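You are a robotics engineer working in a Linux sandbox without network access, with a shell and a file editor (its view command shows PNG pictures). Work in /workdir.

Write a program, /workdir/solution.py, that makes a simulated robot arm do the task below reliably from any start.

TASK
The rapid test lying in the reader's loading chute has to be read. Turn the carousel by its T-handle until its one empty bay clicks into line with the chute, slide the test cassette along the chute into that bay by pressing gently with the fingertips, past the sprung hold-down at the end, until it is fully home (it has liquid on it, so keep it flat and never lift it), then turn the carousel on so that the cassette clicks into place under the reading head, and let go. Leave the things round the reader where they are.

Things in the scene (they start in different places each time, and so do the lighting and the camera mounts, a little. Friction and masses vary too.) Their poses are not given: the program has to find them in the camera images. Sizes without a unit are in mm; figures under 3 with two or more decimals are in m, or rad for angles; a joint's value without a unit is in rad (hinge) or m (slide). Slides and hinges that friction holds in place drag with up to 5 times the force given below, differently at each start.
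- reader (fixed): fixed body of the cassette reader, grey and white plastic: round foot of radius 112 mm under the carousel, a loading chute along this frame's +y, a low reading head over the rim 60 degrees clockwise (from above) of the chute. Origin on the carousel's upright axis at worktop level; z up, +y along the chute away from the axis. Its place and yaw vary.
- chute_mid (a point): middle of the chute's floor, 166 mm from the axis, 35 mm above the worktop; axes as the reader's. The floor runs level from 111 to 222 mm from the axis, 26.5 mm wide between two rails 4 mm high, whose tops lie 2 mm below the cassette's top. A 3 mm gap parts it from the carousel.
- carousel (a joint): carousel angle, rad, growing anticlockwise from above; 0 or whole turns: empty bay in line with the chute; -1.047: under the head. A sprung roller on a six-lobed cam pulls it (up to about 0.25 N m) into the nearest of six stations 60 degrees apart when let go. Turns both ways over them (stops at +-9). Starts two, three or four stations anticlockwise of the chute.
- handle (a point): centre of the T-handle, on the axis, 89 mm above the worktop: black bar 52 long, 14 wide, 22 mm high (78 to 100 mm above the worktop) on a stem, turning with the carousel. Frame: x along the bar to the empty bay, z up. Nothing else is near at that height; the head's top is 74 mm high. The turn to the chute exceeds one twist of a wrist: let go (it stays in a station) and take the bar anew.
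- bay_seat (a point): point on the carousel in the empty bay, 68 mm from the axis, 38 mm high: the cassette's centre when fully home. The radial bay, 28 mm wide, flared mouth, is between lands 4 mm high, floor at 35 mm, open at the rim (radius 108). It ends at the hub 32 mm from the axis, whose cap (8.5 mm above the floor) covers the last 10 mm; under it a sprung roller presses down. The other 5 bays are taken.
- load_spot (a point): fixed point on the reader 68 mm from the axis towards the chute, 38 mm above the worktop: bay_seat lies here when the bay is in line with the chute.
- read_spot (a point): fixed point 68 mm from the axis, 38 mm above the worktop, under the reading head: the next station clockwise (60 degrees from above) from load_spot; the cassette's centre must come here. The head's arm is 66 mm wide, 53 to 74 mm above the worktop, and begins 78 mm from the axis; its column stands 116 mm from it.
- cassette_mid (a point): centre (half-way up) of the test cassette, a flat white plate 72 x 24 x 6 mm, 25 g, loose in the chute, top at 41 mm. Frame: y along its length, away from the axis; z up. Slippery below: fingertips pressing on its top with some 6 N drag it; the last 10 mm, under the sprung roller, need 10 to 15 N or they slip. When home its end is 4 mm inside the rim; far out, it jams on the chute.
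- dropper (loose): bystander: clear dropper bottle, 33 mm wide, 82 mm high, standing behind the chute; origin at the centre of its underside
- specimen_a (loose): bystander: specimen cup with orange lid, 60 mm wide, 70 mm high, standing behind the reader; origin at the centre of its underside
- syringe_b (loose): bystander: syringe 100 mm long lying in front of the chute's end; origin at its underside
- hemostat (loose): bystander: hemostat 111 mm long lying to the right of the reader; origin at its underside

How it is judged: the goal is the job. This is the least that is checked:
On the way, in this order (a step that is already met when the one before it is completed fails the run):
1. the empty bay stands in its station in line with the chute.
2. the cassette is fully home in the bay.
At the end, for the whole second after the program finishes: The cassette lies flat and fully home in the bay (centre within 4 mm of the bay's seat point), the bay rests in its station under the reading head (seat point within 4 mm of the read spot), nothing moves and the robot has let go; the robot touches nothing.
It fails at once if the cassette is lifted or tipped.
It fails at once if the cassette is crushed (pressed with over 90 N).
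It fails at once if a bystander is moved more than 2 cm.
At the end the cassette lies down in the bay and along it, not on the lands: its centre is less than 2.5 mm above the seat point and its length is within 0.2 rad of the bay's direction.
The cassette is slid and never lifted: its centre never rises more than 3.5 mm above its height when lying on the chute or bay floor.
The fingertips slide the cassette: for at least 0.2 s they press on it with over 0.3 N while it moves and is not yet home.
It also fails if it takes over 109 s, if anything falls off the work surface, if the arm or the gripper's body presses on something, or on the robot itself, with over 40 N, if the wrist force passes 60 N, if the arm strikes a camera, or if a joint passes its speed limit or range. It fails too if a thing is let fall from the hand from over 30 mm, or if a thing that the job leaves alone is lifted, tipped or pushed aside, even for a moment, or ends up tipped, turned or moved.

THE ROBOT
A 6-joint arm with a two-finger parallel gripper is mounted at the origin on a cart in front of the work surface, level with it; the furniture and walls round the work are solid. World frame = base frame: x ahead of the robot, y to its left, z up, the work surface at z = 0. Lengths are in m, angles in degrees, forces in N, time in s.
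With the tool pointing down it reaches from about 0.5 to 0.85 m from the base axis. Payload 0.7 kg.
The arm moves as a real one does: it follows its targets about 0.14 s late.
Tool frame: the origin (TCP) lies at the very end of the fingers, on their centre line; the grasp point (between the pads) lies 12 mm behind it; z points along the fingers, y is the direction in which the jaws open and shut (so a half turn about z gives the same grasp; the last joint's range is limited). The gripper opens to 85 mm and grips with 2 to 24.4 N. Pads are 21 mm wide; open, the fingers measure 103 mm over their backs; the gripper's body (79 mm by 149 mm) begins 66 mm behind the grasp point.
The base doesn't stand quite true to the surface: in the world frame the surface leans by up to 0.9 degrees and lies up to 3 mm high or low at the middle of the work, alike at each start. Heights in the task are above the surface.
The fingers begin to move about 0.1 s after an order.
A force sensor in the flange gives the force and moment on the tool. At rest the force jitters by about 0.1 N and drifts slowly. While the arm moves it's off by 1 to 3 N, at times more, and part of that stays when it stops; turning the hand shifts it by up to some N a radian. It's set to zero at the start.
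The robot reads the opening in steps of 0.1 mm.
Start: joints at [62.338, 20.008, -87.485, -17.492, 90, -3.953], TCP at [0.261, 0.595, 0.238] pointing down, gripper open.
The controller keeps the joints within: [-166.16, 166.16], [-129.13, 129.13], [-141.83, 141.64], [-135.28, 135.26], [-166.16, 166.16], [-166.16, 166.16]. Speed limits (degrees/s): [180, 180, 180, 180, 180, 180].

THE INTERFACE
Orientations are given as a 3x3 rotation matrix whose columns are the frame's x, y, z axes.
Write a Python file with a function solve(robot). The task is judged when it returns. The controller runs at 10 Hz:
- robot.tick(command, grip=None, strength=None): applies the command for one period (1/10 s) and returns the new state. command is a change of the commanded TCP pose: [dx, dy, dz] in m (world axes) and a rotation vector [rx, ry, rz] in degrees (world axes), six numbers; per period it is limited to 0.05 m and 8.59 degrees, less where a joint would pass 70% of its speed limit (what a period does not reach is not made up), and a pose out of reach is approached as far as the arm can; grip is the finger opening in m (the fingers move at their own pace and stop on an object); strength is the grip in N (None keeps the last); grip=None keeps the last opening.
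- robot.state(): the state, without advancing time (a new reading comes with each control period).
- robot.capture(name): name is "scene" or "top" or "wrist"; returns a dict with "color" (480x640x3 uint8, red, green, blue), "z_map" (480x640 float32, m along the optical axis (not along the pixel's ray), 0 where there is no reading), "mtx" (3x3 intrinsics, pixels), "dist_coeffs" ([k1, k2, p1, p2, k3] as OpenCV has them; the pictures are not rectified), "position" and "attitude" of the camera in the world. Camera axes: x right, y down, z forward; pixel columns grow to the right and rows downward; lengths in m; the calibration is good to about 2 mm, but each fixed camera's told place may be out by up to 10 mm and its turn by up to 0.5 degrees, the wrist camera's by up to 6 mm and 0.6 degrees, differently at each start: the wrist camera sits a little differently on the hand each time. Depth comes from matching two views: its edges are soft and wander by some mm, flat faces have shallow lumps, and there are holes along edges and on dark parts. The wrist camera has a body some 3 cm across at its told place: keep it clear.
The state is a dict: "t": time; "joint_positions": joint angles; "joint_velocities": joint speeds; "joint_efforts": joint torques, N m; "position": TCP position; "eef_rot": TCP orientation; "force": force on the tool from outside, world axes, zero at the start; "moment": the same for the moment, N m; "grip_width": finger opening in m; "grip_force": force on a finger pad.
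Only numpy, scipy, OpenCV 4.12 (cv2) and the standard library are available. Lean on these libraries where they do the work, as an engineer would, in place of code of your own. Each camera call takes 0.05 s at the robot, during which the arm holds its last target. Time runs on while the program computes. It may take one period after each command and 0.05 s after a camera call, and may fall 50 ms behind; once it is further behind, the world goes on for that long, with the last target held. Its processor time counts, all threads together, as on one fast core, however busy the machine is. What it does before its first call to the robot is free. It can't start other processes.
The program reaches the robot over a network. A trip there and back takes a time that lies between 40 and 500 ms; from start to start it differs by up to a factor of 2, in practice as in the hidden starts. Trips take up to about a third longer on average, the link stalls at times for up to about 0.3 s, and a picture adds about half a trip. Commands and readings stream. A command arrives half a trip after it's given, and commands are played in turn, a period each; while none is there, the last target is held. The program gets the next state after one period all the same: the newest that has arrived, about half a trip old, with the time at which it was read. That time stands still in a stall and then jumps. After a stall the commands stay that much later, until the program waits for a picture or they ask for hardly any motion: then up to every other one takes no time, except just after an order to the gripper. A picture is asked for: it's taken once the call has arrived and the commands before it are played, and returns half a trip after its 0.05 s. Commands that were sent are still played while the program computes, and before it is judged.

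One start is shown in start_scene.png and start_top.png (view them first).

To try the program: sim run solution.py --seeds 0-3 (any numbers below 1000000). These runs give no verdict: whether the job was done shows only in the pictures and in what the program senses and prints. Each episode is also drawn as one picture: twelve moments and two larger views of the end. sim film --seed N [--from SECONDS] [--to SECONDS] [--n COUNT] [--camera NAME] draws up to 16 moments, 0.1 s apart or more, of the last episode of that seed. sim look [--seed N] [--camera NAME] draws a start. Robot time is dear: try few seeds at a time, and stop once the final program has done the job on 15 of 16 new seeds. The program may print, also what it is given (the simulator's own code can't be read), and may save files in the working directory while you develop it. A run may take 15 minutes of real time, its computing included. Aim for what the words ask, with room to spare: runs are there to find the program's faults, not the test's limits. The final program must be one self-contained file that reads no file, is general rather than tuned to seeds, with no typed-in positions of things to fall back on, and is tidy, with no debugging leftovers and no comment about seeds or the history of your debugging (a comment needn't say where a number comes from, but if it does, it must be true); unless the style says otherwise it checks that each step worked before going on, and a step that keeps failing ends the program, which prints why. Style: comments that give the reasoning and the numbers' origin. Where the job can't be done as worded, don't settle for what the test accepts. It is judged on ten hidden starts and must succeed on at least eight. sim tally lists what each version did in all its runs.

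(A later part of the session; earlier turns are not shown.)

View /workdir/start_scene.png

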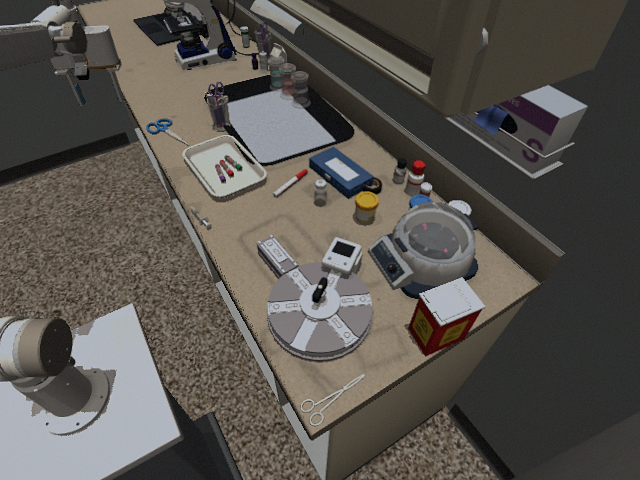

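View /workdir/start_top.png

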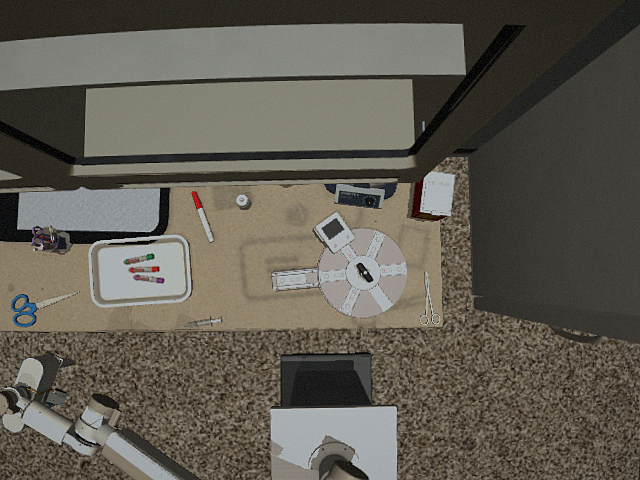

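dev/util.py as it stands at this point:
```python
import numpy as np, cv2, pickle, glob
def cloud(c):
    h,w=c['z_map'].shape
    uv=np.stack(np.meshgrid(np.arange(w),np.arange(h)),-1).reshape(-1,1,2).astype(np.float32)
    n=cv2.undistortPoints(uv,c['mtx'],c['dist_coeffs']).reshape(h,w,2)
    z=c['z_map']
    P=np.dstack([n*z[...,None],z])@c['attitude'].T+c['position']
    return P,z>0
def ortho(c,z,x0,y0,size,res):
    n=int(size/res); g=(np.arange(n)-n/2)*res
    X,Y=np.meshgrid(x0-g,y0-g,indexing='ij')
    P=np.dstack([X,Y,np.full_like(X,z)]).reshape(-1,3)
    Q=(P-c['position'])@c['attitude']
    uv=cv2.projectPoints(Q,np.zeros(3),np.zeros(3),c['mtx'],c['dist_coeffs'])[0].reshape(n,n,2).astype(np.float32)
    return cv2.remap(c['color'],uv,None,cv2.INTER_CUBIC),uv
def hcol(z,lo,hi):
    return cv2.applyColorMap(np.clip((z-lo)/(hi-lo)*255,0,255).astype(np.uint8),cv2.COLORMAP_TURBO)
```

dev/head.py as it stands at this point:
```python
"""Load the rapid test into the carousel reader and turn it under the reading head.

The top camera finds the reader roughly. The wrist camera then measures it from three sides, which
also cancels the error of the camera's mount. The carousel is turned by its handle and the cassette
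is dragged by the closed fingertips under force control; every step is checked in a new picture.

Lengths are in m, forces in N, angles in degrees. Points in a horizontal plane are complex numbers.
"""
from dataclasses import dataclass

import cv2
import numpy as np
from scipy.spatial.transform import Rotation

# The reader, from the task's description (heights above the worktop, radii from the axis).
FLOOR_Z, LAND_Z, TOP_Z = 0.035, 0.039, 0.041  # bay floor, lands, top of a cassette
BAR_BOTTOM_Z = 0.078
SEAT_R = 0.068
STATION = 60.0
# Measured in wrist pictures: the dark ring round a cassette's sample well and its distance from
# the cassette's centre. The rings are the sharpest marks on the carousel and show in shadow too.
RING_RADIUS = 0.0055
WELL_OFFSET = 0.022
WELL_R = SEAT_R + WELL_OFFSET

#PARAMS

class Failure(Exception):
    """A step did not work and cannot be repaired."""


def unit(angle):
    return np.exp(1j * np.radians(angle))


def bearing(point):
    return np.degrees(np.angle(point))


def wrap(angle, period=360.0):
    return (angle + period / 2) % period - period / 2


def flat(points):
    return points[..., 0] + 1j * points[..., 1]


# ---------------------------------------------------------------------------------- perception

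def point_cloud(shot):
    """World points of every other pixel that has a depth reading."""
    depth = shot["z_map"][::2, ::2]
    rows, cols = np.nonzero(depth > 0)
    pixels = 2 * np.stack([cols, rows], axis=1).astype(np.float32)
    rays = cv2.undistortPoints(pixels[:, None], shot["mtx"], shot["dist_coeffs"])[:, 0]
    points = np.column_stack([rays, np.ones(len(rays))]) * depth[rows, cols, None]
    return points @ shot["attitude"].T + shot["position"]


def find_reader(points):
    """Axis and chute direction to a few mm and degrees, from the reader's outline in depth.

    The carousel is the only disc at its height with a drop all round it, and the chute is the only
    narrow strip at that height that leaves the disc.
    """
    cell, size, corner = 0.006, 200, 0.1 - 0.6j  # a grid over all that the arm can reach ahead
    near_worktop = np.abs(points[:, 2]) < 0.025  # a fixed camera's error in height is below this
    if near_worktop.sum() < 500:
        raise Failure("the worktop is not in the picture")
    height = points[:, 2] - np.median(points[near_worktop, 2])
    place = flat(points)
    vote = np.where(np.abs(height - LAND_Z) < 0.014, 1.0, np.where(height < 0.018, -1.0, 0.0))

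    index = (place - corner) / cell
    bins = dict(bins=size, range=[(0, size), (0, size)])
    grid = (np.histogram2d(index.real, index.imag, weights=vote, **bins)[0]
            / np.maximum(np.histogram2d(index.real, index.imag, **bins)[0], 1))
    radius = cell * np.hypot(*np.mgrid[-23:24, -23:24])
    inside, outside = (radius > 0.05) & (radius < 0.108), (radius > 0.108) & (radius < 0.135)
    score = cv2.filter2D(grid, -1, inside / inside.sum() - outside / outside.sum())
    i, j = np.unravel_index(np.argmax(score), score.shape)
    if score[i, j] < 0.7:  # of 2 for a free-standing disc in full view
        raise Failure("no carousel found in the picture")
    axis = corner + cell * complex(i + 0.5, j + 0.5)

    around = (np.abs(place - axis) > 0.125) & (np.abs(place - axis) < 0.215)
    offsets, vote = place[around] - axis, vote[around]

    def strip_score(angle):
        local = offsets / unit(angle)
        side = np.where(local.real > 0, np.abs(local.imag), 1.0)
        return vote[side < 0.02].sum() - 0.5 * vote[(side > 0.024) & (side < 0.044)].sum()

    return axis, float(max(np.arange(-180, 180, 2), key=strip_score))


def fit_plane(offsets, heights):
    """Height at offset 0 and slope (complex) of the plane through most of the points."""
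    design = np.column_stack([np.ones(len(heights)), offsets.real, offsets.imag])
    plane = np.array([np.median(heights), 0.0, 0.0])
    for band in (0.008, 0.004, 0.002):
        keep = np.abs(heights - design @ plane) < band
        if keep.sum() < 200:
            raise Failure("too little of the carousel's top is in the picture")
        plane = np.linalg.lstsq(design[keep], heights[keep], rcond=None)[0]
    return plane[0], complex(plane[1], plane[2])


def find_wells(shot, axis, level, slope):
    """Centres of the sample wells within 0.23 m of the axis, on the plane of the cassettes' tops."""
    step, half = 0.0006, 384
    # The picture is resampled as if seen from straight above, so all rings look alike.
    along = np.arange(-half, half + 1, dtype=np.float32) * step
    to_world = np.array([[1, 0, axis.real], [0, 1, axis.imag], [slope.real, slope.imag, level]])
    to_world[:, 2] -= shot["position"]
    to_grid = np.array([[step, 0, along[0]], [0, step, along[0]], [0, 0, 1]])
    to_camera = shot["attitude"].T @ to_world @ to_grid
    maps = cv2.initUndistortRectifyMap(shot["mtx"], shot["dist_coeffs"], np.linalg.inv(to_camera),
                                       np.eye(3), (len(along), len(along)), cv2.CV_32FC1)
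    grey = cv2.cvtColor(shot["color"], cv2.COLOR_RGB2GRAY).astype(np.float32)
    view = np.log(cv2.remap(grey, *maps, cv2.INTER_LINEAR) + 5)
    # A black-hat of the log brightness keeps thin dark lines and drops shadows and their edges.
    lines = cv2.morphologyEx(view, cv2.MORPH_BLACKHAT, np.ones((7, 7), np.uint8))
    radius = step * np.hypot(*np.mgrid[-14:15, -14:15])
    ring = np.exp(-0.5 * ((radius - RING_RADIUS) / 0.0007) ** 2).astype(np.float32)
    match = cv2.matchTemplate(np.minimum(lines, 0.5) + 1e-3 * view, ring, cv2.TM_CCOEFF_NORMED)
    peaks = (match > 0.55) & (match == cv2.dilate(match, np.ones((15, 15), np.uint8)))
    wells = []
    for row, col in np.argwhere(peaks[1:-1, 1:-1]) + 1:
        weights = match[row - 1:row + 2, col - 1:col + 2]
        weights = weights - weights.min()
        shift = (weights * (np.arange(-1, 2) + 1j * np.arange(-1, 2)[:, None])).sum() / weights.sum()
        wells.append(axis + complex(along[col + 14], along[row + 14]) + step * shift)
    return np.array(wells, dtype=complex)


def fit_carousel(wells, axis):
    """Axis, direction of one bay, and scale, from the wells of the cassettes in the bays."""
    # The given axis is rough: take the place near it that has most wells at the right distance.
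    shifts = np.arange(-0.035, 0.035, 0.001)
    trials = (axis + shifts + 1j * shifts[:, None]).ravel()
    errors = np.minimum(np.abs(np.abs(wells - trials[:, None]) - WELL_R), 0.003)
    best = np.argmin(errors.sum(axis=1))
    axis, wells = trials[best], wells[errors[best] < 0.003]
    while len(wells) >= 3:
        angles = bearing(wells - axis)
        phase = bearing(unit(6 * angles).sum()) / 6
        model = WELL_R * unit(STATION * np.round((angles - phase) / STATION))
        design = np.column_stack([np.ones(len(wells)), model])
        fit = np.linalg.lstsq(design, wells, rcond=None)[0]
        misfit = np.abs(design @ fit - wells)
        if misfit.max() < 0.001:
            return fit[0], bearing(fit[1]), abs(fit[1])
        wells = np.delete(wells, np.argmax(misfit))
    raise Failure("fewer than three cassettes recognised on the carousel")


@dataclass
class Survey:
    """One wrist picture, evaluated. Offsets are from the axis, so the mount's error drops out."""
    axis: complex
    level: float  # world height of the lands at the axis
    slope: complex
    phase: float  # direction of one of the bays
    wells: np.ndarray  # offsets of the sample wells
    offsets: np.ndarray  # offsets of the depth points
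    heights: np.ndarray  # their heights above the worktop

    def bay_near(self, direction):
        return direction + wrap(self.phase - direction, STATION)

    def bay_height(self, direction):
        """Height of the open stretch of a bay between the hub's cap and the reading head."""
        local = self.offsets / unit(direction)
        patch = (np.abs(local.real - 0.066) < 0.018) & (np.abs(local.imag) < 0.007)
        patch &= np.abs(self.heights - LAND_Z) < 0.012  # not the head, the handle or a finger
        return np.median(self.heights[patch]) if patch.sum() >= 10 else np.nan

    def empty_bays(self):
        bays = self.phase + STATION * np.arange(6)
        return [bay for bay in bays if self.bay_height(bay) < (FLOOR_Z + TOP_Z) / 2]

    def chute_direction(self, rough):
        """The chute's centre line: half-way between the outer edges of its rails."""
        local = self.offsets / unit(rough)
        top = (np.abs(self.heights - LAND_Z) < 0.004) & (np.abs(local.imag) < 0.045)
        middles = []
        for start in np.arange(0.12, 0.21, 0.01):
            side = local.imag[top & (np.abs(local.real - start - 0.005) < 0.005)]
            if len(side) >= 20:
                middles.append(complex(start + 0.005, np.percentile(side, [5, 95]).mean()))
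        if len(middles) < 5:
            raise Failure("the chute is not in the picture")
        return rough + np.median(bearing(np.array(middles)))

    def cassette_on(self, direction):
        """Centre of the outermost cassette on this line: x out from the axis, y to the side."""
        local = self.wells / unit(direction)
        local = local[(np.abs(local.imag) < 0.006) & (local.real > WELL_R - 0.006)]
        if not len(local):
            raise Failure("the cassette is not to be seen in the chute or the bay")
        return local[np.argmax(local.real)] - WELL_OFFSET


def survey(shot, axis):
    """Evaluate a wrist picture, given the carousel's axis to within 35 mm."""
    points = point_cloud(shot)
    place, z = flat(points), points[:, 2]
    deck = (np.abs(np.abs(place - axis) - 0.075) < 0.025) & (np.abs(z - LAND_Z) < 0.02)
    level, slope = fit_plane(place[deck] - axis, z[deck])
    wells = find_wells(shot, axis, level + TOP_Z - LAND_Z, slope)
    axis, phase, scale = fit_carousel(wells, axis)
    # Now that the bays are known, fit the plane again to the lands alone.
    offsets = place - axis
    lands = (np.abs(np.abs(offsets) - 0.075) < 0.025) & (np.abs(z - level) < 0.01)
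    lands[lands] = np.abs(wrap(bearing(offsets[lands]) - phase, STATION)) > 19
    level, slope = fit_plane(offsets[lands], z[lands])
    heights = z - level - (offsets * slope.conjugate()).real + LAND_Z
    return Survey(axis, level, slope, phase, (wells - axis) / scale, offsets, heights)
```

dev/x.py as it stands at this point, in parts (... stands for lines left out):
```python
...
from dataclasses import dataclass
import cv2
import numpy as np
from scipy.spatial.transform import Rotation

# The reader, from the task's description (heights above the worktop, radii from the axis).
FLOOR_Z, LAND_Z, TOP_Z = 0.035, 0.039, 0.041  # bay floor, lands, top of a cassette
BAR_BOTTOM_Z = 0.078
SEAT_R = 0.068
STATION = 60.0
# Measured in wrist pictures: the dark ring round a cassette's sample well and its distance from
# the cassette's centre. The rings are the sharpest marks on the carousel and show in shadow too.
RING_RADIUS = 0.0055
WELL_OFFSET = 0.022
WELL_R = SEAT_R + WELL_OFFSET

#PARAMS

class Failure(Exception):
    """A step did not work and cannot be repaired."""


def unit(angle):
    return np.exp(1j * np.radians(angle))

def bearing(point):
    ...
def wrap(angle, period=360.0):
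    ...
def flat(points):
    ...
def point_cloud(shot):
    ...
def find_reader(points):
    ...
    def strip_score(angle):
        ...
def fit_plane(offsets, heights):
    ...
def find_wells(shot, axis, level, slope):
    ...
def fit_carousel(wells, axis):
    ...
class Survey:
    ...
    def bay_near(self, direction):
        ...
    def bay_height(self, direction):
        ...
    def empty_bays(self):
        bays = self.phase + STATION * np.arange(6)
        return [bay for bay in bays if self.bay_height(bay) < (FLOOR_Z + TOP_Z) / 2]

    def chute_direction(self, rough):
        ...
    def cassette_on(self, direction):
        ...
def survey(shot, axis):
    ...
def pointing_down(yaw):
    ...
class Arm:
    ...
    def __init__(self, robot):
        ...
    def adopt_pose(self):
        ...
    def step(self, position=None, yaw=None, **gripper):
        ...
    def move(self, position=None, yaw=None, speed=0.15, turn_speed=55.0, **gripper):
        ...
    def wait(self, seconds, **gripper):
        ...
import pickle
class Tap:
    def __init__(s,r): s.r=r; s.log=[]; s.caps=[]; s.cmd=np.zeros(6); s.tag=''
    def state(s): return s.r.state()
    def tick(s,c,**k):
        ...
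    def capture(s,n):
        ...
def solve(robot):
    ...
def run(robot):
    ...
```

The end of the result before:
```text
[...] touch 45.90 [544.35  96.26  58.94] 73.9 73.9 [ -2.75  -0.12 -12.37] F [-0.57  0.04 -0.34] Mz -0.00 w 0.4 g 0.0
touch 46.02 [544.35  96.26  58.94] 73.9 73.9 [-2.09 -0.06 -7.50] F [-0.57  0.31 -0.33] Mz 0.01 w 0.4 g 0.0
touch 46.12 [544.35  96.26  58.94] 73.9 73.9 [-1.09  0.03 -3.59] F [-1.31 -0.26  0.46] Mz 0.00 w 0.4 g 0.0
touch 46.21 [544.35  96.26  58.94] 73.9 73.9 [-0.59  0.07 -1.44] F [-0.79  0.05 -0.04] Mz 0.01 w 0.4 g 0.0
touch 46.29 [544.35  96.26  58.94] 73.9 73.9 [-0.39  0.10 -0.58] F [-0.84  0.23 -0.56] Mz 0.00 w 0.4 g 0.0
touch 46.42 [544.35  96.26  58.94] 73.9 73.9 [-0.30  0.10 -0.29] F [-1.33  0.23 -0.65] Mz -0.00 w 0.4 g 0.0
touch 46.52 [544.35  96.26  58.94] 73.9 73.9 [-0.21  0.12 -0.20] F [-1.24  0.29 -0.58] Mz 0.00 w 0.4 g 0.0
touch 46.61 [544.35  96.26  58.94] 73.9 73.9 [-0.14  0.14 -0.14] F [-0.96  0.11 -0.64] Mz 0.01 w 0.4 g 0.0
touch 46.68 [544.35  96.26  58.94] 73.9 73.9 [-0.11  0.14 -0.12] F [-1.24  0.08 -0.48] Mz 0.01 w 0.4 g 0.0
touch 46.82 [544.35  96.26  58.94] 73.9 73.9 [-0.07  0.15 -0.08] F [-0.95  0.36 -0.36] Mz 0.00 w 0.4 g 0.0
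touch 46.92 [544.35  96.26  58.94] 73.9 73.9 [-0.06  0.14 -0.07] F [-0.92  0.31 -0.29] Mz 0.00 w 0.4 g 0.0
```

```bash
cd /workdir/dev; cat > params.py <<'E'
PERIOD = 0.1
LINK_DELAY = 1.0  # s from a command to its reading: a slow trip, a stall and the arm's own lag
WRIST_RANGE = 155.0  # the last joint stops at 166
LOOK_Z, LOOK_BACK = 0.185, 0.045  # from here the whole carousel shows ahead of the fingers
CLEAR_Z = 0.125  # 25 mm over the handle, the reader's highest part
GRASP_Z = BAR_BOTTOM_Z + 0.003  # the pads cover nearly all of the bar's height
OPEN, GRIP = 0.045, 24.0
ALIGNED = 1.0  # 1.9 mm at the rim, within the 2 mm that a cassette has to spare at each side
HOME = 0.0012
PRESS_OFFSET = 0.003  # from the cassette's centre: the 21 mm pads then stay off the sample well
DRAG_FORCE, SEAT_FORCE = 7.0, 15.0  # the task's 6 N with a margin, and its upper figure for the roller
ROLLER = 0.010
TRIES = 3
E
cat > task.py <<'E'

    def settle(self, tolerance=0.0015):
        """Wait until the readings show the free arm on its target."""
        for _ in range(40):
            turn = (Rotation.from_matrix(self.state["eef_rot"]) * self.rotation.inv()).magnitude()
            if np.linalg.norm(self.state["position"] - self.position) < tolerance and np.degrees(turn) < 0.5:
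                return
            self.step()
        raise Failure("the arm does not reach its target")

    def rest_force(self):
        """The force sensor's offset just now; it shifts by several N whenever the hand turns."""
        return np.mean([self.step()["force"] for _ in range(4)], axis=0)

    def fingers(self, opening):
        """Open or close the fingers, and return the opening at which they stop."""
        before = self.state["grip_width"]
        widths = [self.step(grip=opening, strength=GRIP)["grip_width"]]
        for _ in range(30):
            widths.append(self.step()["grip_width"])
            holding = self.state["grip_force"] > GRIP / 2 and opening < before
            if len(widths) > 3 and np.ptp(widths[-3:]) < 0.0003 and (holding or abs(widths[-1] - opening) < 0.002):
                break
        return widths[-1]

    def wrist_fits(self, yaw):
        """With the tool pointing down, the last joint stands at the first joint's angle less the yaw."""
        return abs(self.state["joint_positions"][0] - yaw) < WRIST_RANGE


# ---------------------------------------------------------------------------------------- task

class Job:
    def __init__(self, robot):
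        self.robot = robot
        self.arm = Arm(robot)
        self.axis, self.chute = find_reader(point_cloud(robot.capture("top")))
        self.level = LAND_Z
        self.view = None  # the latest survey

    def spot(self, offset, height):
        """World position of a point given by its offset from the axis and height over the worktop."""
        origin = np.array([self.axis.real, self.axis.imag, self.level])
        return origin + self.arm.lean.apply([offset.real, offset.imag, height - LAND_Z])

    def look(self, yaw):
        """Survey the reader with the camera on the side given by the yaw."""
        self.arm.move(self.spot(-LOOK_BACK * unit(yaw), LOOK_Z), yaw, speed=0.2)
        for tries_left in reversed(range(TRIES)):
            self.arm.wait(0.6)  # the picture itself waits for the commands before it
            try:
                self.view = survey(self.robot.capture("wrist"), self.axis)
                return self.view
            except Failure:
                if not tries_left:
                    raise
                # A little way off, the hand's shadow and the fingers fall elsewhere.
                self.arm.move(self.arm.position + [0.01, 0.01, 0.0])

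    def measure_reader(self):
        """Find the axis, the lean and the chute exactly; return the empty bay and the cassette."""
        yaws = self.chute - np.array([0.0, 90.0, 180.0])
        views = [self.look(yaw) for yaw in yaws]
        self.arm.wait(0.3)
        self.arm.adopt_pose()
        # The reader lies alike in all three pictures, so the mount's error is the same vector in
        # the tool's frame each time: measured = true + error * unit(yaw).
        design = np.column_stack([np.ones(len(yaws)), unit(yaws)])
        measured = np.array([[view.axis, view.slope] for view in views])
        fit = np.linalg.lstsq(design, measured, rcond=None)[0]
        if np.abs(design @ fit - measured)[:, 0].max() > 0.002:
            raise Failure("the three views disagree about the carousel's axis")
        self.axis, slope = fit[0]
        self.level = np.mean([view.level for view in views])
        self.arm.lean = Rotation.from_rotvec([slope.imag, -slope.real, 0.0])
        side_view = views[1]  # the one that shows the whole chute
        self.chute = side_view.chute_direction(self.chute)
        empty = side_view.empty_bays()
        if len(empty) != 1:
            raise Failure(f"expected one empty bay, saw {len(empty)}")
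        return empty[0], side_view.cassette_on(self.chute)

    def twist(self, bay, turn):
        """Take the handle, turn it as far towards `turn` as the wrist allows, and let go.

        Returns the angle turned. The bar points along the bay, and can be taken from either end.
        """
        arm = self.arm
        grasps = [wrap(bay), wrap(bay + 180)]
        # Half a turn may go either way round; a longer one is cut short by a station at a time.
        turns = [turn, turn - np.sign(turn) * 360] if abs(turn) > 150 else [turn]
        while True:
            plans = [(yaw, angle) for yaw in grasps for angle in turns
                     if arm.wrist_fits(yaw) and arm.wrist_fits(yaw + angle)]
            if plans:
                break
            turns = [turns[0] - np.sign(turn) * STATION]
        yaw, angle = min(plans, key=lambda plan: abs(plan[0] - arm.yaw) + abs(plan[0] + plan[1] - self.chute))

        arm.move(self.spot(0j, CLEAR_Z), yaw, grip=OPEN)
        arm.settle(0.003)
        arm.move(self.spot(0j, GRASP_Z), speed=0.06)
        arm.settle()
        width = arm.fingers(0.0)
        if abs(width - BAR_WIDTH) < 0.003:
            arm.move(yaw=yaw + angle, turn_speed=40.0)
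            arm.wait(0.8)  # for the arm to catch up against the carousel's drag
        else:
            print(f"missed the handle: the fingers stopped at {width * 1000:.1f} mm")
            angle = 0.0
        if arm.fingers(OPEN) < OPEN - 0.005:
            raise Failure("the fingers do not let go of the handle")
        arm.move(self.spot(0j, CLEAR_Z), speed=0.08)
        return angle

    def turn_bay(self, bay, target):
        """Turn the bay that points at `bay` until it rests at `target`, and return where it is.

        Friction can hold the carousel some degrees short of a station, so the hand turns it all
        the way and a picture checks where it stayed.
        """
        for _ in range(TRIES + 1):
            bay += self.twist(bay, wrap(target - bay))
            bay = self.look(self.arm.yaw).bay_near(bay)
            print(f"{self.arm.state['t']:.1f} s: bay is {wrap(bay - target):+.2f} degrees from its target")
            if abs(wrap(bay - target)) < ALIGNED:
                return bay
        raise Failure("the carousel does not stay at the station")

    def slide(self, cassette, seat_force):
        """Press on the cassette (centre in the chute's frame) and drag it to the end of the bay."""
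        arm = self.arm
        out = unit(self.chute)
        axes = arm.lean.apply([[out.real, out.imag, 0], [-out.imag, out.real, 0], [0, 0, 1]])
        origin = self.spot(0j, 0.0)  # axes and origin: outwards, sideways and up, from the axis

        aim = np.array([cassette.real + PRESS_OFFSET, cassette.imag, CLEAR_Z])
        arm.move(origin + aim @ axes, self.chute, grip=0.0)
        aim[2] = TOP_Z + 0.009  # the camera's height is out by up to 6 mm
        arm.move(origin + aim @ axes, speed=0.08)
        arm.settle()
        zero = arm.rest_force()

        def advance():
            state = arm.step(origin + aim @ axes)
            return axes @ (state["position"] - origin), axes @ (state["force"] - zero)

        tip, force = advance()
        while force[2] < 2.0:
            if aim[2] < TOP_Z - 0.014:
                raise Failure("the fingertips did not meet the cassette")
            aim[2] -= 0.0004
            tip, force = advance()

        top = tip[2]
        home = SEAT_R + PRESS_OFFSET
        inwards = axes[:2] @ (-origin / np.linalg.norm(origin))
        for _ in range(300):
            wanted = DRAG_FORCE if tip[0] > home + ROLLER + 0.012 else seat_force
            sink = np.clip(0.00004 * (wanted - force[2]), -0.0004, 0.0004)
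            aim[2] -= sink
            aim[:2] += 0.9 * sink * inwards
            aim[1] -= 0.05 * (tip[1] - force[1] / 2000)
            if force[2] > 0.75 * wanted:
                aim[0] -= 0.0015 if wanted == DRAG_FORCE else 0.0007
            tip, force = advance()
            DBG(arm.state['t'], aim, tip, force, arm.state)
            if tip[0] < home - 0.003 or force[0] > 0.8 * seat_force or aim[0] < home - 0.025:
                break
        arm.move(origin + [tip[0], tip[1], top + 0.002] @ axes, speed=0.012)
        arm.move(origin + [tip[0], tip[1], CLEAR_Z] @ axes, speed=0.1, )

    def load_cassette(self, cassette):
        """Slide the cassette home, pressing harder if the roller made the fingertips slip."""
        for attempt in range(TRIES):
            self.slide(cassette, SEAT_FORCE + 4.0 * attempt)
            self.arm.step(grip=OPEN)
            view = self.look(self.chute)
            bay = view.bay_near(self.chute)
            cassette = view.cassette_on(self.chute)
            print(f"{self.arm.state['t']:.1f} s: cassette is {(cassette.real - SEAT_R) * 1000:+.1f} mm from home", cassette.imag, bay-self.chute, view.bay_height(bay))
            if cassette.real - SEAT_R < HOME:
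                return bay
        raise Failure("the cassette does not go fully home")

    def run(self):
        bay, cassette = self.measure_reader()
        print(self.axis,self.chute,bay-self.chute,cassette,self.level)
        self.turn_bay(bay, self.chute)
        bay = self.load_cassette(cassette)
        self.turn_bay(bay, self.chute - STATION)


def solve(robot):
    try:
        Job(robot).run()
        print("done: the cassette is home and under the reading head")
    except Failure as failure:
        print("stopped:", failure)
E
cat > dbg.py <<'E'

import pickle,os,time
_rows=[]
def DBG(t,aim,tip,force,s): _rows.append(np.r_[t,aim*1e3,tip*1e3,force,2*s['grip_force'],np.degrees(s['eef_rot'][:2,2])])
class Tap:
    def __init__(s,r): s.r=r; s.log=[]; s.caps=[]
    def state(s): return s.r.state()
    def tick(s,c,**k):
        st=s.r.tick(c,**k); s.log.append((c,k,st)); return st
    def capture(s,n):
        c=s.r.capture(n); s.caps.append((n,c,s.r.state())); return c
_solve=solve
def solve(robot):
    robot=Tap(robot)
    try: _solve(robot)
    finally:
        f='/workdir/dev/logs/%d.pkl'%(time.time()*1000%1e8); print(f)
        pickle.dump((robot.log,robot.caps,_rows),open(f,'wb'))
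E
mkdir -p logs; sed -i 's/^BAR_BOTTOM_Z = 0.078/BAR_BOTTOM_Z, BAR_WIDTH = 0.078, 0.014/' head.py
python3 - <<'E'
s=open('head.py').read().replace('#PARAMS\n',open('params.py').read()+'\n')+open('arm.py').read()+open('task.py').read()
open('main.py','w').write(s)
E
cat > sl.py <<'E'
import pickle,sys,glob,os,numpy as np
np.set_printoptions(suppress=True,linewidth=200,precision=1,floatmode='fixed',threshold=99999)
f=sys.argv[1] if len(sys.argv)>1 and sys.argv[1]!='-' else max(glob.glob('logs/*'),key=os.path.getmtime)
log,caps,rows=pickle.load(open(f,'rb'))
print('t aim tip force pad tilt');print(np.array(rows)[::int(sys.argv[2]) if len(sys.argv)>2 else 2])
E
cat main.py dbg.py > x.py; sim run x.py --seeds 0; python3 sl.py
```

```text
seed 0: ran (56.19 s, 0.2 s of it while the program computed)
  peaks (forces smoothed over 0.04 s; joint_speed as a share of its limit): {'wrist_N': 16.34, 'joint_speed': 0.47}
  printed:
    (0.5004666743074879-0.05625258418829467j) 73.9409890499212 176.2751076586515 (0.15478569951507942+0.0010372221001518514j) 0.03711699269152744
    21.4 s: bay is +0.02 degrees from its target
    45.6 s: cassette is +0.0 mm from home 0.0015489454598901927 0.42247774947306027 0.04112253648275707
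    54.3 s: bay is +0.29 degrees from its target
    done: the cassette is home and under the reading head
    /workdir/dev/logs/16234546.pkl
seed 0 drawn, picture: /workdir/dev/pics/film_7_0.png
1 run
t aim tip force pad tilt
[[ 28.8 156.3   1.1  35.9 158.3  -0.2  39.6  -0.3   1.2   6.1   6.1   0.6   0.2]
 [ 29.0 153.3   1.3  35.9 158.4  -0.6  39.6  -1.3   3.0   8.6   8.5   0.7   0.2]
 [ 29.2 150.3   1.3  36.1 158.6  -1.0  39.5  -1.9   3.8  10.2  10.4   0.8   0.2]
 [ 29.4 147.3   1.4  36.3 158.6  -1.0  39.5  -0.8   2.3   9.4   9.6   1.0   0.3]
 [ 29.6 144.4   1.5  36.5 158.6  -1.0  39.5   1.3   1.6   9.9  10.6   1.1   0.7]
 [ 29.8 141.4   1.4  36.7 156.9  -1.0  39.6   2.3   0.2   9.0   9.1   1.1   0.8]
 [ 30.0 138.4   1.4  36.8 153.7  -1.0  39.6   1.8  -0.3   8.7   8.7   1.1   0.8]
 [ 30.1 135.4   1.4  37.0 151.9  -1.0  39.6   2.0  -0.1   8.9   8.5   1.1   0.8]
 [ 30.4 132.5   1.3  37.1 147.2  -1.0  39.6   1.9  -1.1   8.1   8.2   1.0   0.7]
 [ 30.6 129.5   1.3  37.2 144.6  -0.9  39.6   2.0  -0.8   8.0   8.1   1.0   0.7]
 [ 30.8 126.5   1.3  37.3 141.2  -0.9  39.6   2.4  -0.9   8.2   7.9   1.0   0.7]
 [ 31.0 123.5   1.3  37.4 138.0  -0.9  39.6   1.8  -0.7   7.4   7.8   1.0   0.7]
 [ 31.2 120.5   1.3  37.4 135.2  -0.9  39.6   2.1  -1.1   7.5   7.7   1.0   0.7]
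 [ 31.4 117.5   1.3  37.5 132.0  -0.9  39.5   1.6  -0.6   7.5   7.6   0.9   0.7]
 [ 31.6 114.5   1.3  37.5 128.8  -0.8  39.5   1.9  -0.0   7.7   7.5   0.9   0.7]
 [ 31.8 111.5   1.4  37.6 126.1  -0.8  39.6   2.1  -0.8   7.8   7.5   0.9   0.7]
 [ 32.0 108.5   1.3  37.6 122.9  -0.8  39.5   2.3  -0.4   7.6   7.4   0.9   0.6]
 [ 32.2 105.5   1.3  37.7 120.3  -0.8  39.5   1.9  -0.4   7.2   7.4   0.9   0.6]
 [ 32.4 102.5   1.4  37.7 116.9  -0.8  39.5   2.0  -0.6   7.1   7.3   0.9   0.6]
 [ 32.6  99.5   1.4  37.7 114.3  -0.7  39.5   1.0  -0.6   7.2   7.2   0.9   0.6]
 [ 32.8  96.5   1.5  37.7 110.5  -0.7  39.5   1.7  -0.1   7.2   7.1   0.9   0.6]
 [ 33.0  93.5   1.5  37.7 107.6  -0.6  39.5   1.8  -0.2   7.2   7.1   0.9   0.6]
 [ 33.2  90.6   1.5  37.8 104.4  -0.6  39.4   2.0  -1.0   6.7   7.1   0.9   0.6]
 [ 33.4  87.6   1.6  37.8 101.4  -0.6  39.4   1.9  -0.8   7.2   7.0   0.9   0.6]
 [ 33.6  84.6   1.6  37.8  98.4  -0.5  39.4   2.1  -0.8   6.6   7.0   0.9   0.6]
 [ 33.8  81.5   1.6  37.7  95.3  -0.5  39.4   1.7  -1.1   7.1   7.0   0.9   0.6]
 [ 34.0  78.6   1.6  37.8  92.6  -0.5  39.4   1.2  -0.2   7.2   7.0   0.9   0.6]
 [ 34.2  78.5   2.2  37.1  89.5  -0.5  39.3   1.4  -0.5   6.7   7.0   0.9   0.6]
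 [ 34.4  78.4   2.8  36.5  87.0  -0.5  39.3   1.5  -0.6   6.7   7.0   0.9   0.6]
 [ 34.6  78.3   3.4  35.8  84.2  -0.5  39.3   1.9  -0.6   7.6   7.3   0.9   0.6]
 [ 34.8  78.2   3.9  35.2  84.0  -0.5  39.3   2.1  -0.9   8.3   7.6   1.0   0.6]
 [ 35.0  78.1   4.4  34.7  83.9  -0.4  39.3   2.1  -1.0   7.9   7.9   1.1   0.6]
 [ 35.2  78.0   4.9  34.1  83.9  -0.4  39.3   2.2  -1.5   8.4   8.2   1.2   0.5]
 [ 35.4  77.9   5.3  33.6  83.8  -0.3  39.3   1.6  -1.5   8.4   8.5   1.3   0.5]
 [ 35.6  77.8   5.8  33.1  83.8  -0.2  39.3   1.6  -2.0   9.0   8.7   1.4   0.5]
 [ 35.9  77.8   6.1  32.6  83.7  -0.2  39.3   1.5  -1.5   9.2   9.1   1.5   0.5]
 [ 36.0  77.7   6.5  32.1  83.7  -0.1  39.3   1.6  -1.5   9.7   9.4   1.5   0.5]
 [ 36.2  77.6   6.8  31.7  83.7  -0.1  39.3   1.7  -2.1   9.9   9.5   1.6   0.5]
 [ 36.4  77.6   7.0  31.3  83.6  -0.0  39.3   1.9  -1.6   9.6   9.6   1.7   0.5]
 [ 36.6  77.5   7.3  30.9  83.6   0.0  39.3   1.6  -1.5   9.6   9.8   1.8   0.5]
 [ 36.8  77.4   7.6  30.4  83.6   0.1  39.3   1.9  -1.9   9.9   9.6   1.9   0.5]
 [ 37.0  77.4   7.9  30.1  83.6   0.1  39.3   1.4  -1.0  10.8  11.0   2.0   0.5]
 [ 37.2  76.6   8.1  29.8  83.6   0.0  39.3   1.0   0.1  12.2  12.1   2.1   0.5]
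 [ 37.4  75.2   8.3  29.6  83.6   0.0  39.3   0.8   0.7  13.4  13.2   2.2   0.5]
 [ 37.6  73.8   8.4  29.4  83.6   0.0  39.3   0.6   0.7  14.0  13.8   2.2   0.5]
 [ 37.8  72.4   8.5  29.4  83.6   0.0  39.3   1.6   0.6  13.9  13.7   2.3   0.6]
 [ 38.0  71.0   8.6  29.3  83.6   0.0  39.3   3.0   0.4  14.2  13.9   2.4   0.8]
 [ 38.2  69.6   8.6  29.2  82.5  -0.2  39.3   2.4  -1.3  14.0  13.6   2.4   0.8]
 [ 38.4  68.2   8.7  29.1  81.6  -0.2  39.2   3.5  -0.8  15.0  14.9   2.5   0.9]
 [ 38.6  66.8   8.7  29.2  81.2  -0.3  39.2   4.0  -0.1  15.3  15.5   2.5   1.0]
 [ 38.8  65.4   8.7  29.2  81.0  -0.3  39.2   4.9  -0.5  15.0  15.3   2.6   1.2]
 [ 39.0  63.9   8.7  29.1  80.8  -0.3  39.2   6.0  -1.1  14.2  14.4   2.6   1.4]
 [ 39.2  62.5   8.7  29.1  78.9  -0.4  39.2   5.1   0.0  15.0  15.5   2.6   1.3]
 [ 39.4  61.1   8.8  29.1  77.2  -0.4  39.2   4.9  -0.4  15.4  15.2   2.6   1.3]
 [ 39.6  59.7   8.8  29.1  76.7  -0.4  39.2   6.3  -0.8  15.0  14.7   2.6   1.4]
 [ 39.8  58.3   8.8  29.1  74.5  -0.4  39.2   5.2  -0.5  15.4  15.4   2.6   1.3]
 [ 40.0  57.0   8.7  29.2  73.1  -0.5  39.2   5.0  -0.3  15.1  15.4   2.6   1.3]
 [ 40.2  55.6   8.8  29.2  71.3  -0.5  39.2   4.5  -0.3  15.2  15.3   2.6   1.3]
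 [ 40.4  54.2   8.8  29.2  70.8  -0.5  39.2   5.9  -0.7  14.4  14.4   2.6   1.4]
 [ 40.6  52.7   8.9  29.1  70.5  -0.5  39.2   7.0  -1.1  14.2  13.8   2.7   1.6]
 [ 40.8  51.3   8.9  29.1  69.9  -0.4  39.2   7.5  -0.7  13.6  13.8   2.7   1.7]
 [ 41.0  49.9   9.0  29.0  68.8  -0.3  39.2   7.7  -0.4  14.1  13.9   2.7   1.7]
 [ 41.2  48.5   9.1  28.9  67.5  -0.2  39.2   7.7  -0.9  14.2  14.2   2.7   1.7]]
```

```bash
cd /workdir/dev; cat > v5.py <<'E'
from util import *
np.set_printoptions(suppress=True,linewidth=200,precision=0)
f=sorted(glob.glob('cap_*.pkl'))[2]
d=pickle.load(open(f,'rb'));s=d['s']
u=np.array([np.cos(np.radians(62.2)),np.sin(np.radians(62.2))])
for n in('scene','top'):
    P,ok=cloud(d[n]);P=P[ok]-s['position']
    k=(np.hypot(P[:,0],P[:,1])<.12)&(P[:,2]>0)&(P[:,2]<.5);P=P[k]*1e3
    print(n)
    for z in range(60,400,20):
        k=(P[:,2]>z)&(P[:,2]<z+20)
        if k.sum()>3: print(z,k.sum(),np.percentile(P[k,:2]@u,[2,98]),np.percentile(P[k,:2]@[-u[1],u[0]],[2,98]))
P,ok=cloud(d['scene']);P=P[ok];P=P[(abs(P[:,1]-.1)<.2)&(P[:,0]>.5)&(P[:,0]<.8)]
for z in np.arange(.38,.52,.01):
    k=(P[:,2]>z)&(P[:,2]<z+.01)
    if k.sum()>3: print('%.2f'%z,k.sum(),np.percentile(P[k,0],[2,50])*1e3)
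E
python3 v5.py
```

View /workdir/dev/pics/film_7_0.png

```text
scene
60 23 [-6. 66.] [-46.  56.]
80 64 [-47.  35.] [-68.  75.]
100 380 [-59.  40.] [-72.  57.]
120 629 [-36.   6.] [-71.  53.]
140 398 [-51.   6.] [-72.  41.]
160 260 [-72.  22.] [-77.  10.]
180 159 [-97.  32.] [-75.   0.]
200 57 [-95.  43.] [-67.  82.]
220 155 [-106.  -10.] [-39.  21.]
240 134 [-114.  -62.] [-28.   9.]
top
60 31 [-34.  79.] [-64.  28.]
80 59 [-39.  12.] [-71.  22.]
100 176 [-41.  14.] [-75.  17.]
120 183 [-24.  48.] [-78.  68.]
140 214 [-24.  43.] [-79.  53.]
160 799 [-16.  32.] [-79.  46.]
180 252 [-90.  23.] [-73.  36.]
200 213 [-113.   12.] [-26.  22.]
220 755 [-117.   -4.] [-27.   8.]
240 451 [-117.  -20.] [-22.  -0.]
0.43 5 [669. 672.]
0.44 20 [653. 661.]
0.45 83 [639. 646.]
0.46 384 [629. 634.]
0.47 1276 [632. 636.]
0.48 1225 [639. 648.]
0.49 282 [637. 644.]
0.50 599 [633. 636.]
0.51 616 [632. 636.]
0.52 487 [631. 634.]
```

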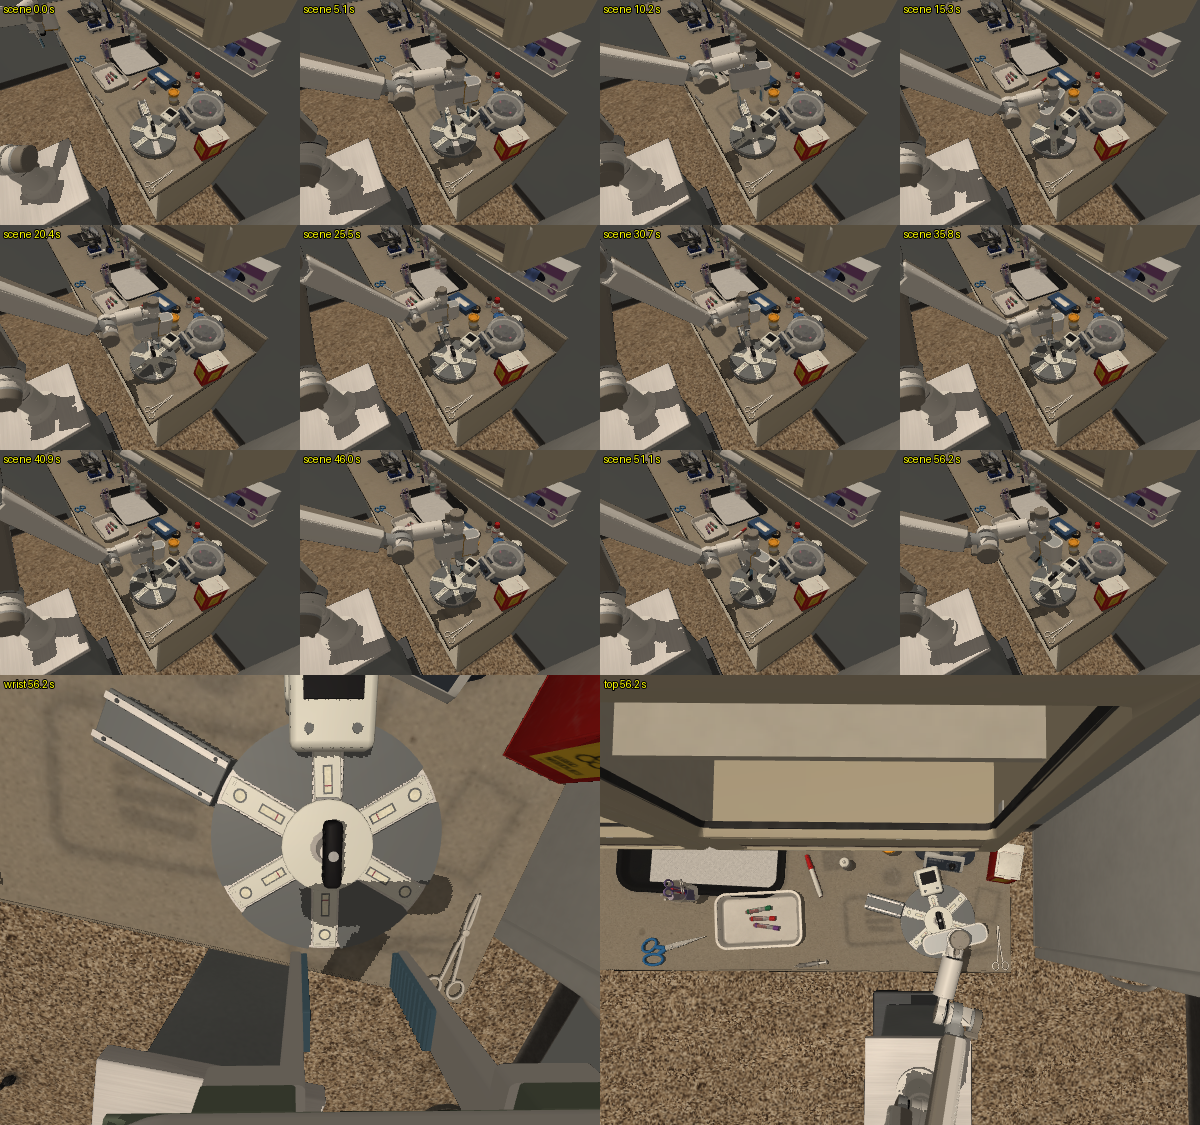

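```bash
cd /workdir/dev; python3 - <<'E'
s=open('main.py').read()
a=s.index('PERIOD = 0.1'); b=s.index('class Failure')
s=s[:a]+'''PERIOD = 0.1
WRIST_RANGE = 155.0  # the last joint stops at 166
LOOK_Z, LOOK_BACK = 0.185, 0.045  # from here the whole carousel shows ahead of the fingers
CLEAR_Z = 0.125  # 25 mm over the handle, the reader's highest part
GRASP_Z = BAR_BOTTOM_Z + 0.003  # the pads cover nearly all of the bar's height
OPEN = 0.045  # 15 mm to spare at each side of the bar
GRIP = 24.0  # over 21 mm pads this holds about 0.5 N m, twice the cam's pull
ALIGNED = 1.0  # 1.9 mm at the rim, within the 2 mm that a cassette has to spare at each side
HOME = 0.0012  # under a third of the 4 mm allowed, but well above the picture's scatter
PRESS_OFFSET = 0.003  # from the cassette's centre: the 21 mm pads then stay off the sample well
DRAG_FORCE, SEAT_FORCE = 7.0, 15.0  # the task's 6 N plus a margin; its upper figure for the roller
TRIES = 3


'''+s[b:]
s=s.replace("SEAT_R = 0.068\n","SEAT_R = 0.068\nROLLER_LENGTH = 0.010  # the stretch before home where the hold-down drags\n")
a=s.index('    def slide(self'); 
s=s[:a]+'''    def slide(self, cassette, seat_force):
        """Press on the cassette (centre in the chute's frame) and drag it to the end of the bay.

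        The wrist gives way by about 1 mm per N, so the press is set by aiming below the cassette's
        top, and progress is read from where the fingertips are, not from where they are sent.
        """
        arm = self.arm
        # Frame for the slide: x out along the chute, y sideways, z up, from the foot of the axis.
        axes = (arm.lean * Rotation.from_euler("z", self.chute, degrees=True)).as_matrix().T
        origin = self.spot(0j, 0.0)

        aim = np.array([cassette.real + PRESS_OFFSET, cassette.imag, CLEAR_Z])
        arm.move(origin + aim @ axes, self.chute, grip=0.0)
        aim[2] = TOP_Z + 0.009  # the camera's height may be out by 6 mm
        arm.move(origin + aim @ axes, speed=0.08)
        arm.settle()
        zero = arm.rest_force()

        def advance():
            state = arm.step(origin + aim @ axes)
            DBG(state['t'], aim, axes @ (state["position"] - origin), axes @ (state["force"] - zero), state)
            return axes @ (state["position"] - origin), axes @ (state["force"] - zero)

        tip, force = advance()
        while force[2] < 2.0:
            if tip[2] < TOP_Z - 0.009 or aim[2] < TOP_Z - 0.018:
                raise Failure("the fingertips did not meet the cassette")
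            aim[2] -= 0.0004
            tip, force = advance()

        # As the wrist bends under the press, the fingertips swing away from the robot's base by
        # about as much as the aim sinks. Aiming back by that much keeps the cassette off the rails.
        towards_base = axes[:2] @ (-origin / np.linalg.norm(origin))
        sinking = np.array([*(0.9 * towards_base), -1.0])
        top = tip[2]
        aim[2] = top
        aim += 0.003 * sinking

        home = SEAT_R + PRESS_OFFSET
        for _ in range(300):
            seating = tip[0] < home + ROLLER_LENGTH + 0.015  # early, as the readings come late
            press = seat_force if seating else DRAG_FORCE
            # The gains are low because a reading can be most of a second behind its command.
            aim += np.clip(0.00004 * (press - force[2]), -0.0004, 0.0004) * sinking
            aim[1] -= 0.05 * (tip[1] - force[1] / 2000)
            if force[2] > 0.75 * press:
                aim[0] -= 0.0007 if seating else 0.0015
            tip, force = advance()
            # The hub stops the cassette; the fingertips then slip a little, or just push harder.
            if tip[0] < home - 0.003 or force[0] > 0.8 * seat_force or aim[0] < home - 0.035:
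                break
        # Ease off the push and the press together, so that the fingertips neither skid nor pull.
        arm.move(origin + [tip[0], tip[1], top + 0.002] @ axes, speed=0.015)
        arm.move(origin + [tip[0], tip[1], CLEAR_Z] @ axes, speed=0.1)

    def load_cassette(self, cassette):
        """Slide the cassette home, pressing harder if the fingertips slipped; return the bay."""
        for attempt in range(TRIES):
            self.slide(cassette, SEAT_FORCE + 4.0 * attempt)
            view = self.look(self.chute - 90)
            bay, cassette = view.bay_near(self.chute), view.cassette_on(self.chute)
            self.report(f"cassette is {(cassette.real - SEAT_R) * 1000:+.1f} mm from home")
            DBG2(cassette.imag*1e3, bay-self.chute, view.bay_height(bay)*1e3)
            if cassette.real - SEAT_R < HOME:
                if not abs(view.bay_height(bay) - TOP_Z) < 0.0015:
                    raise Failure("the cassette does not lie flat in the bay")
                return bay
            if abs(wrap(bay - self.chute)) > ALIGNED:  # the push has turned the carousel
                self.turn_bay(bay, self.chute)
        raise Failure("the cassette does not go fully home")

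    def run(self):
        bay, cassette = self.measure_reader()
        DBG2(self.axis,self.chute,bay-self.chute,cassette,self.level)
        bay = self.turn_bay(bay, self.chute)
        if not self.view.bay_height(bay) < EMPTY_BELOW:
            raise Failure("the bay at the chute is not the empty one")
        bay = self.load_cassette(cassette)
        bay = self.turn_bay(bay, self.chute - STATION)
        if not self.view.bay_height(bay) > EMPTY_BELOW:
            raise Failure("no cassette is to be seen under the reading head")
        self.report("done: the cassette is home and under the reading head")


def solve(robot):
    try:
        Job(robot).run()
    except Failure as failure:
        print("stopped:", failure)
'''
s=s.replace("< (FLOOR_Z + TOP_Z) / 2]","< EMPTY_BELOW]").replace("BAR_BOTTOM_Z, BAR_WIDTH =","EMPTY_BELOW = (FLOOR_Z + TOP_Z) / 2  # a bay that is lower than this holds no cassette\nBAR_BOTTOM_Z, BAR_WIDTH =")
s=s.replace('''print(f"{self.arm.state['t']:.1f} s: bay is''','''self.report(f"bay is''').replace('print(f"missed','self.report(f"missed')
s=s.replace('''    def spot(self''','''    def report(self, text):
        print(f"{self.arm.state['t']:5.1f} s: {text}")

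    def spot(self''')
s=s.replace("self.arm.move(self.spot(-LOOK_BACK * unit(yaw), LOOK_Z), yaw, speed=0.2)","self.arm.move(self.spot(-LOOK_BACK * unit(yaw), LOOK_Z), yaw, speed=0.2, grip=OPEN)")
open('main.py','w').write(s)
E
echo 'def DBG2(*a): print("      ",np.round(a,4))' >> dbg.py
cat main.py dbg.py > x.py; sim run x.py --seeds 1-4
```

```text
seed 1: ran (56.04 s, 0.61 s of it while the program computed)
  peaks (forces smoothed over 0.04 s; joint_speed as a share of its limit): {'wrist_N': 19.82, 'joint_speed': 0.47}
  printed:
           [4.847000e-01-0.0718j 9.672340e+01+0.j     1.803706e+02+0.j
     1.588000e-01+0.0003j 3.650000e-02+0.j    ]
     21.4 s: bay is +0.11 degrees from its target
     45.1 s: cassette is -0.0 mm from home
           [ 1.4662  0.401  40.9447]
     54.4 s: bay is +0.19 degrees from its target
     54.4 s: done: the cassette is home and under the reading head
    /workdir/dev/logs/16414552.pkl
seed 2: ran (56.88 s, 0.47 s of it while the program computed)
  peaks (forces smoothed over 0.04 s; joint_speed as a share of its limit): {'wrist_N': 17.63, 'joint_speed': 0.47}
  printed:
           [5.069000e-01-0.021j  8.932460e+01+0.j     1.802556e+02+0.j
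     1.639000e-01+0.0009j 3.350000e-02+0.j    ]
     21.6 s: bay is +0.13 degrees from its target
     45.5 s: cassette is -0.0 mm from home
           [ 1.9393  0.6569 41.2   ]
     55.1 s: bay is +0.13 degrees from its target
     55.1 s: done: the cassette is home and under the reading head
    /workdir/dev/logs/16418840.pkl
seed 3: ran (57.01 s, 0.66 s of it while the program computed)
  peaks (forces smoothed over 0.04 s; joint_speed as a share of its limit): {'wrist_N': 19.02, 'joint_speed': 0.47}
  printed:
           [ 4.994000e-01-0.0506j  9.081550e+01+0.j     -1.196404e+02+0.j
      1.710000e-01+0.0013j  3.580000e-02+0.j    ]
     20.9 s: bay is +0.13 degrees from its target
     45.7 s: cassette is +0.1 mm from home
           [ 1.9157  0.6653 41.2245]
     55.1 s: bay is +0.24 degrees from its target
     55.1 s: done: the cassette is home and under the reading head
    /workdir/dev/logs/16411542.pkl
seed 4: ran (57.1 s, 0.46 s of it while the program computed)
  peaks (forces smoothed over 0.04 s; joint_speed as a share of its limit): {'wrist_N': 16.44, 'joint_speed': 0.46}
  printed:
           [5.113000e-01-0.0112j 7.470450e+01+0.j     2.401459e+02+0.j
     1.613000e-01+0.0005j 3.190000e-02+0.j    ]
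     21.2 s: bay is +0.15 degrees from its target
     45.3 s: cassette is +0.0 mm from home
           [ 1.4792  0.461  41.0019]
     55.2 s: bay is +0.41 degrees from its target
     55.2 s: done: the cassette is home and under the reading head
    /workdir/dev/logs/16430878.pkl
seed 1 drawn, picture: /workdir/dev/pics/film_11_1.png
seed 2 drawn, picture: /workdir/dev/pics/film_11_2.png
seed 3 drawn, picture: /workdir/dev/pics/film_11_3.png
seed 4 drawn, picture: /workdir/dev/pics/film_11_4.png
4 run
```

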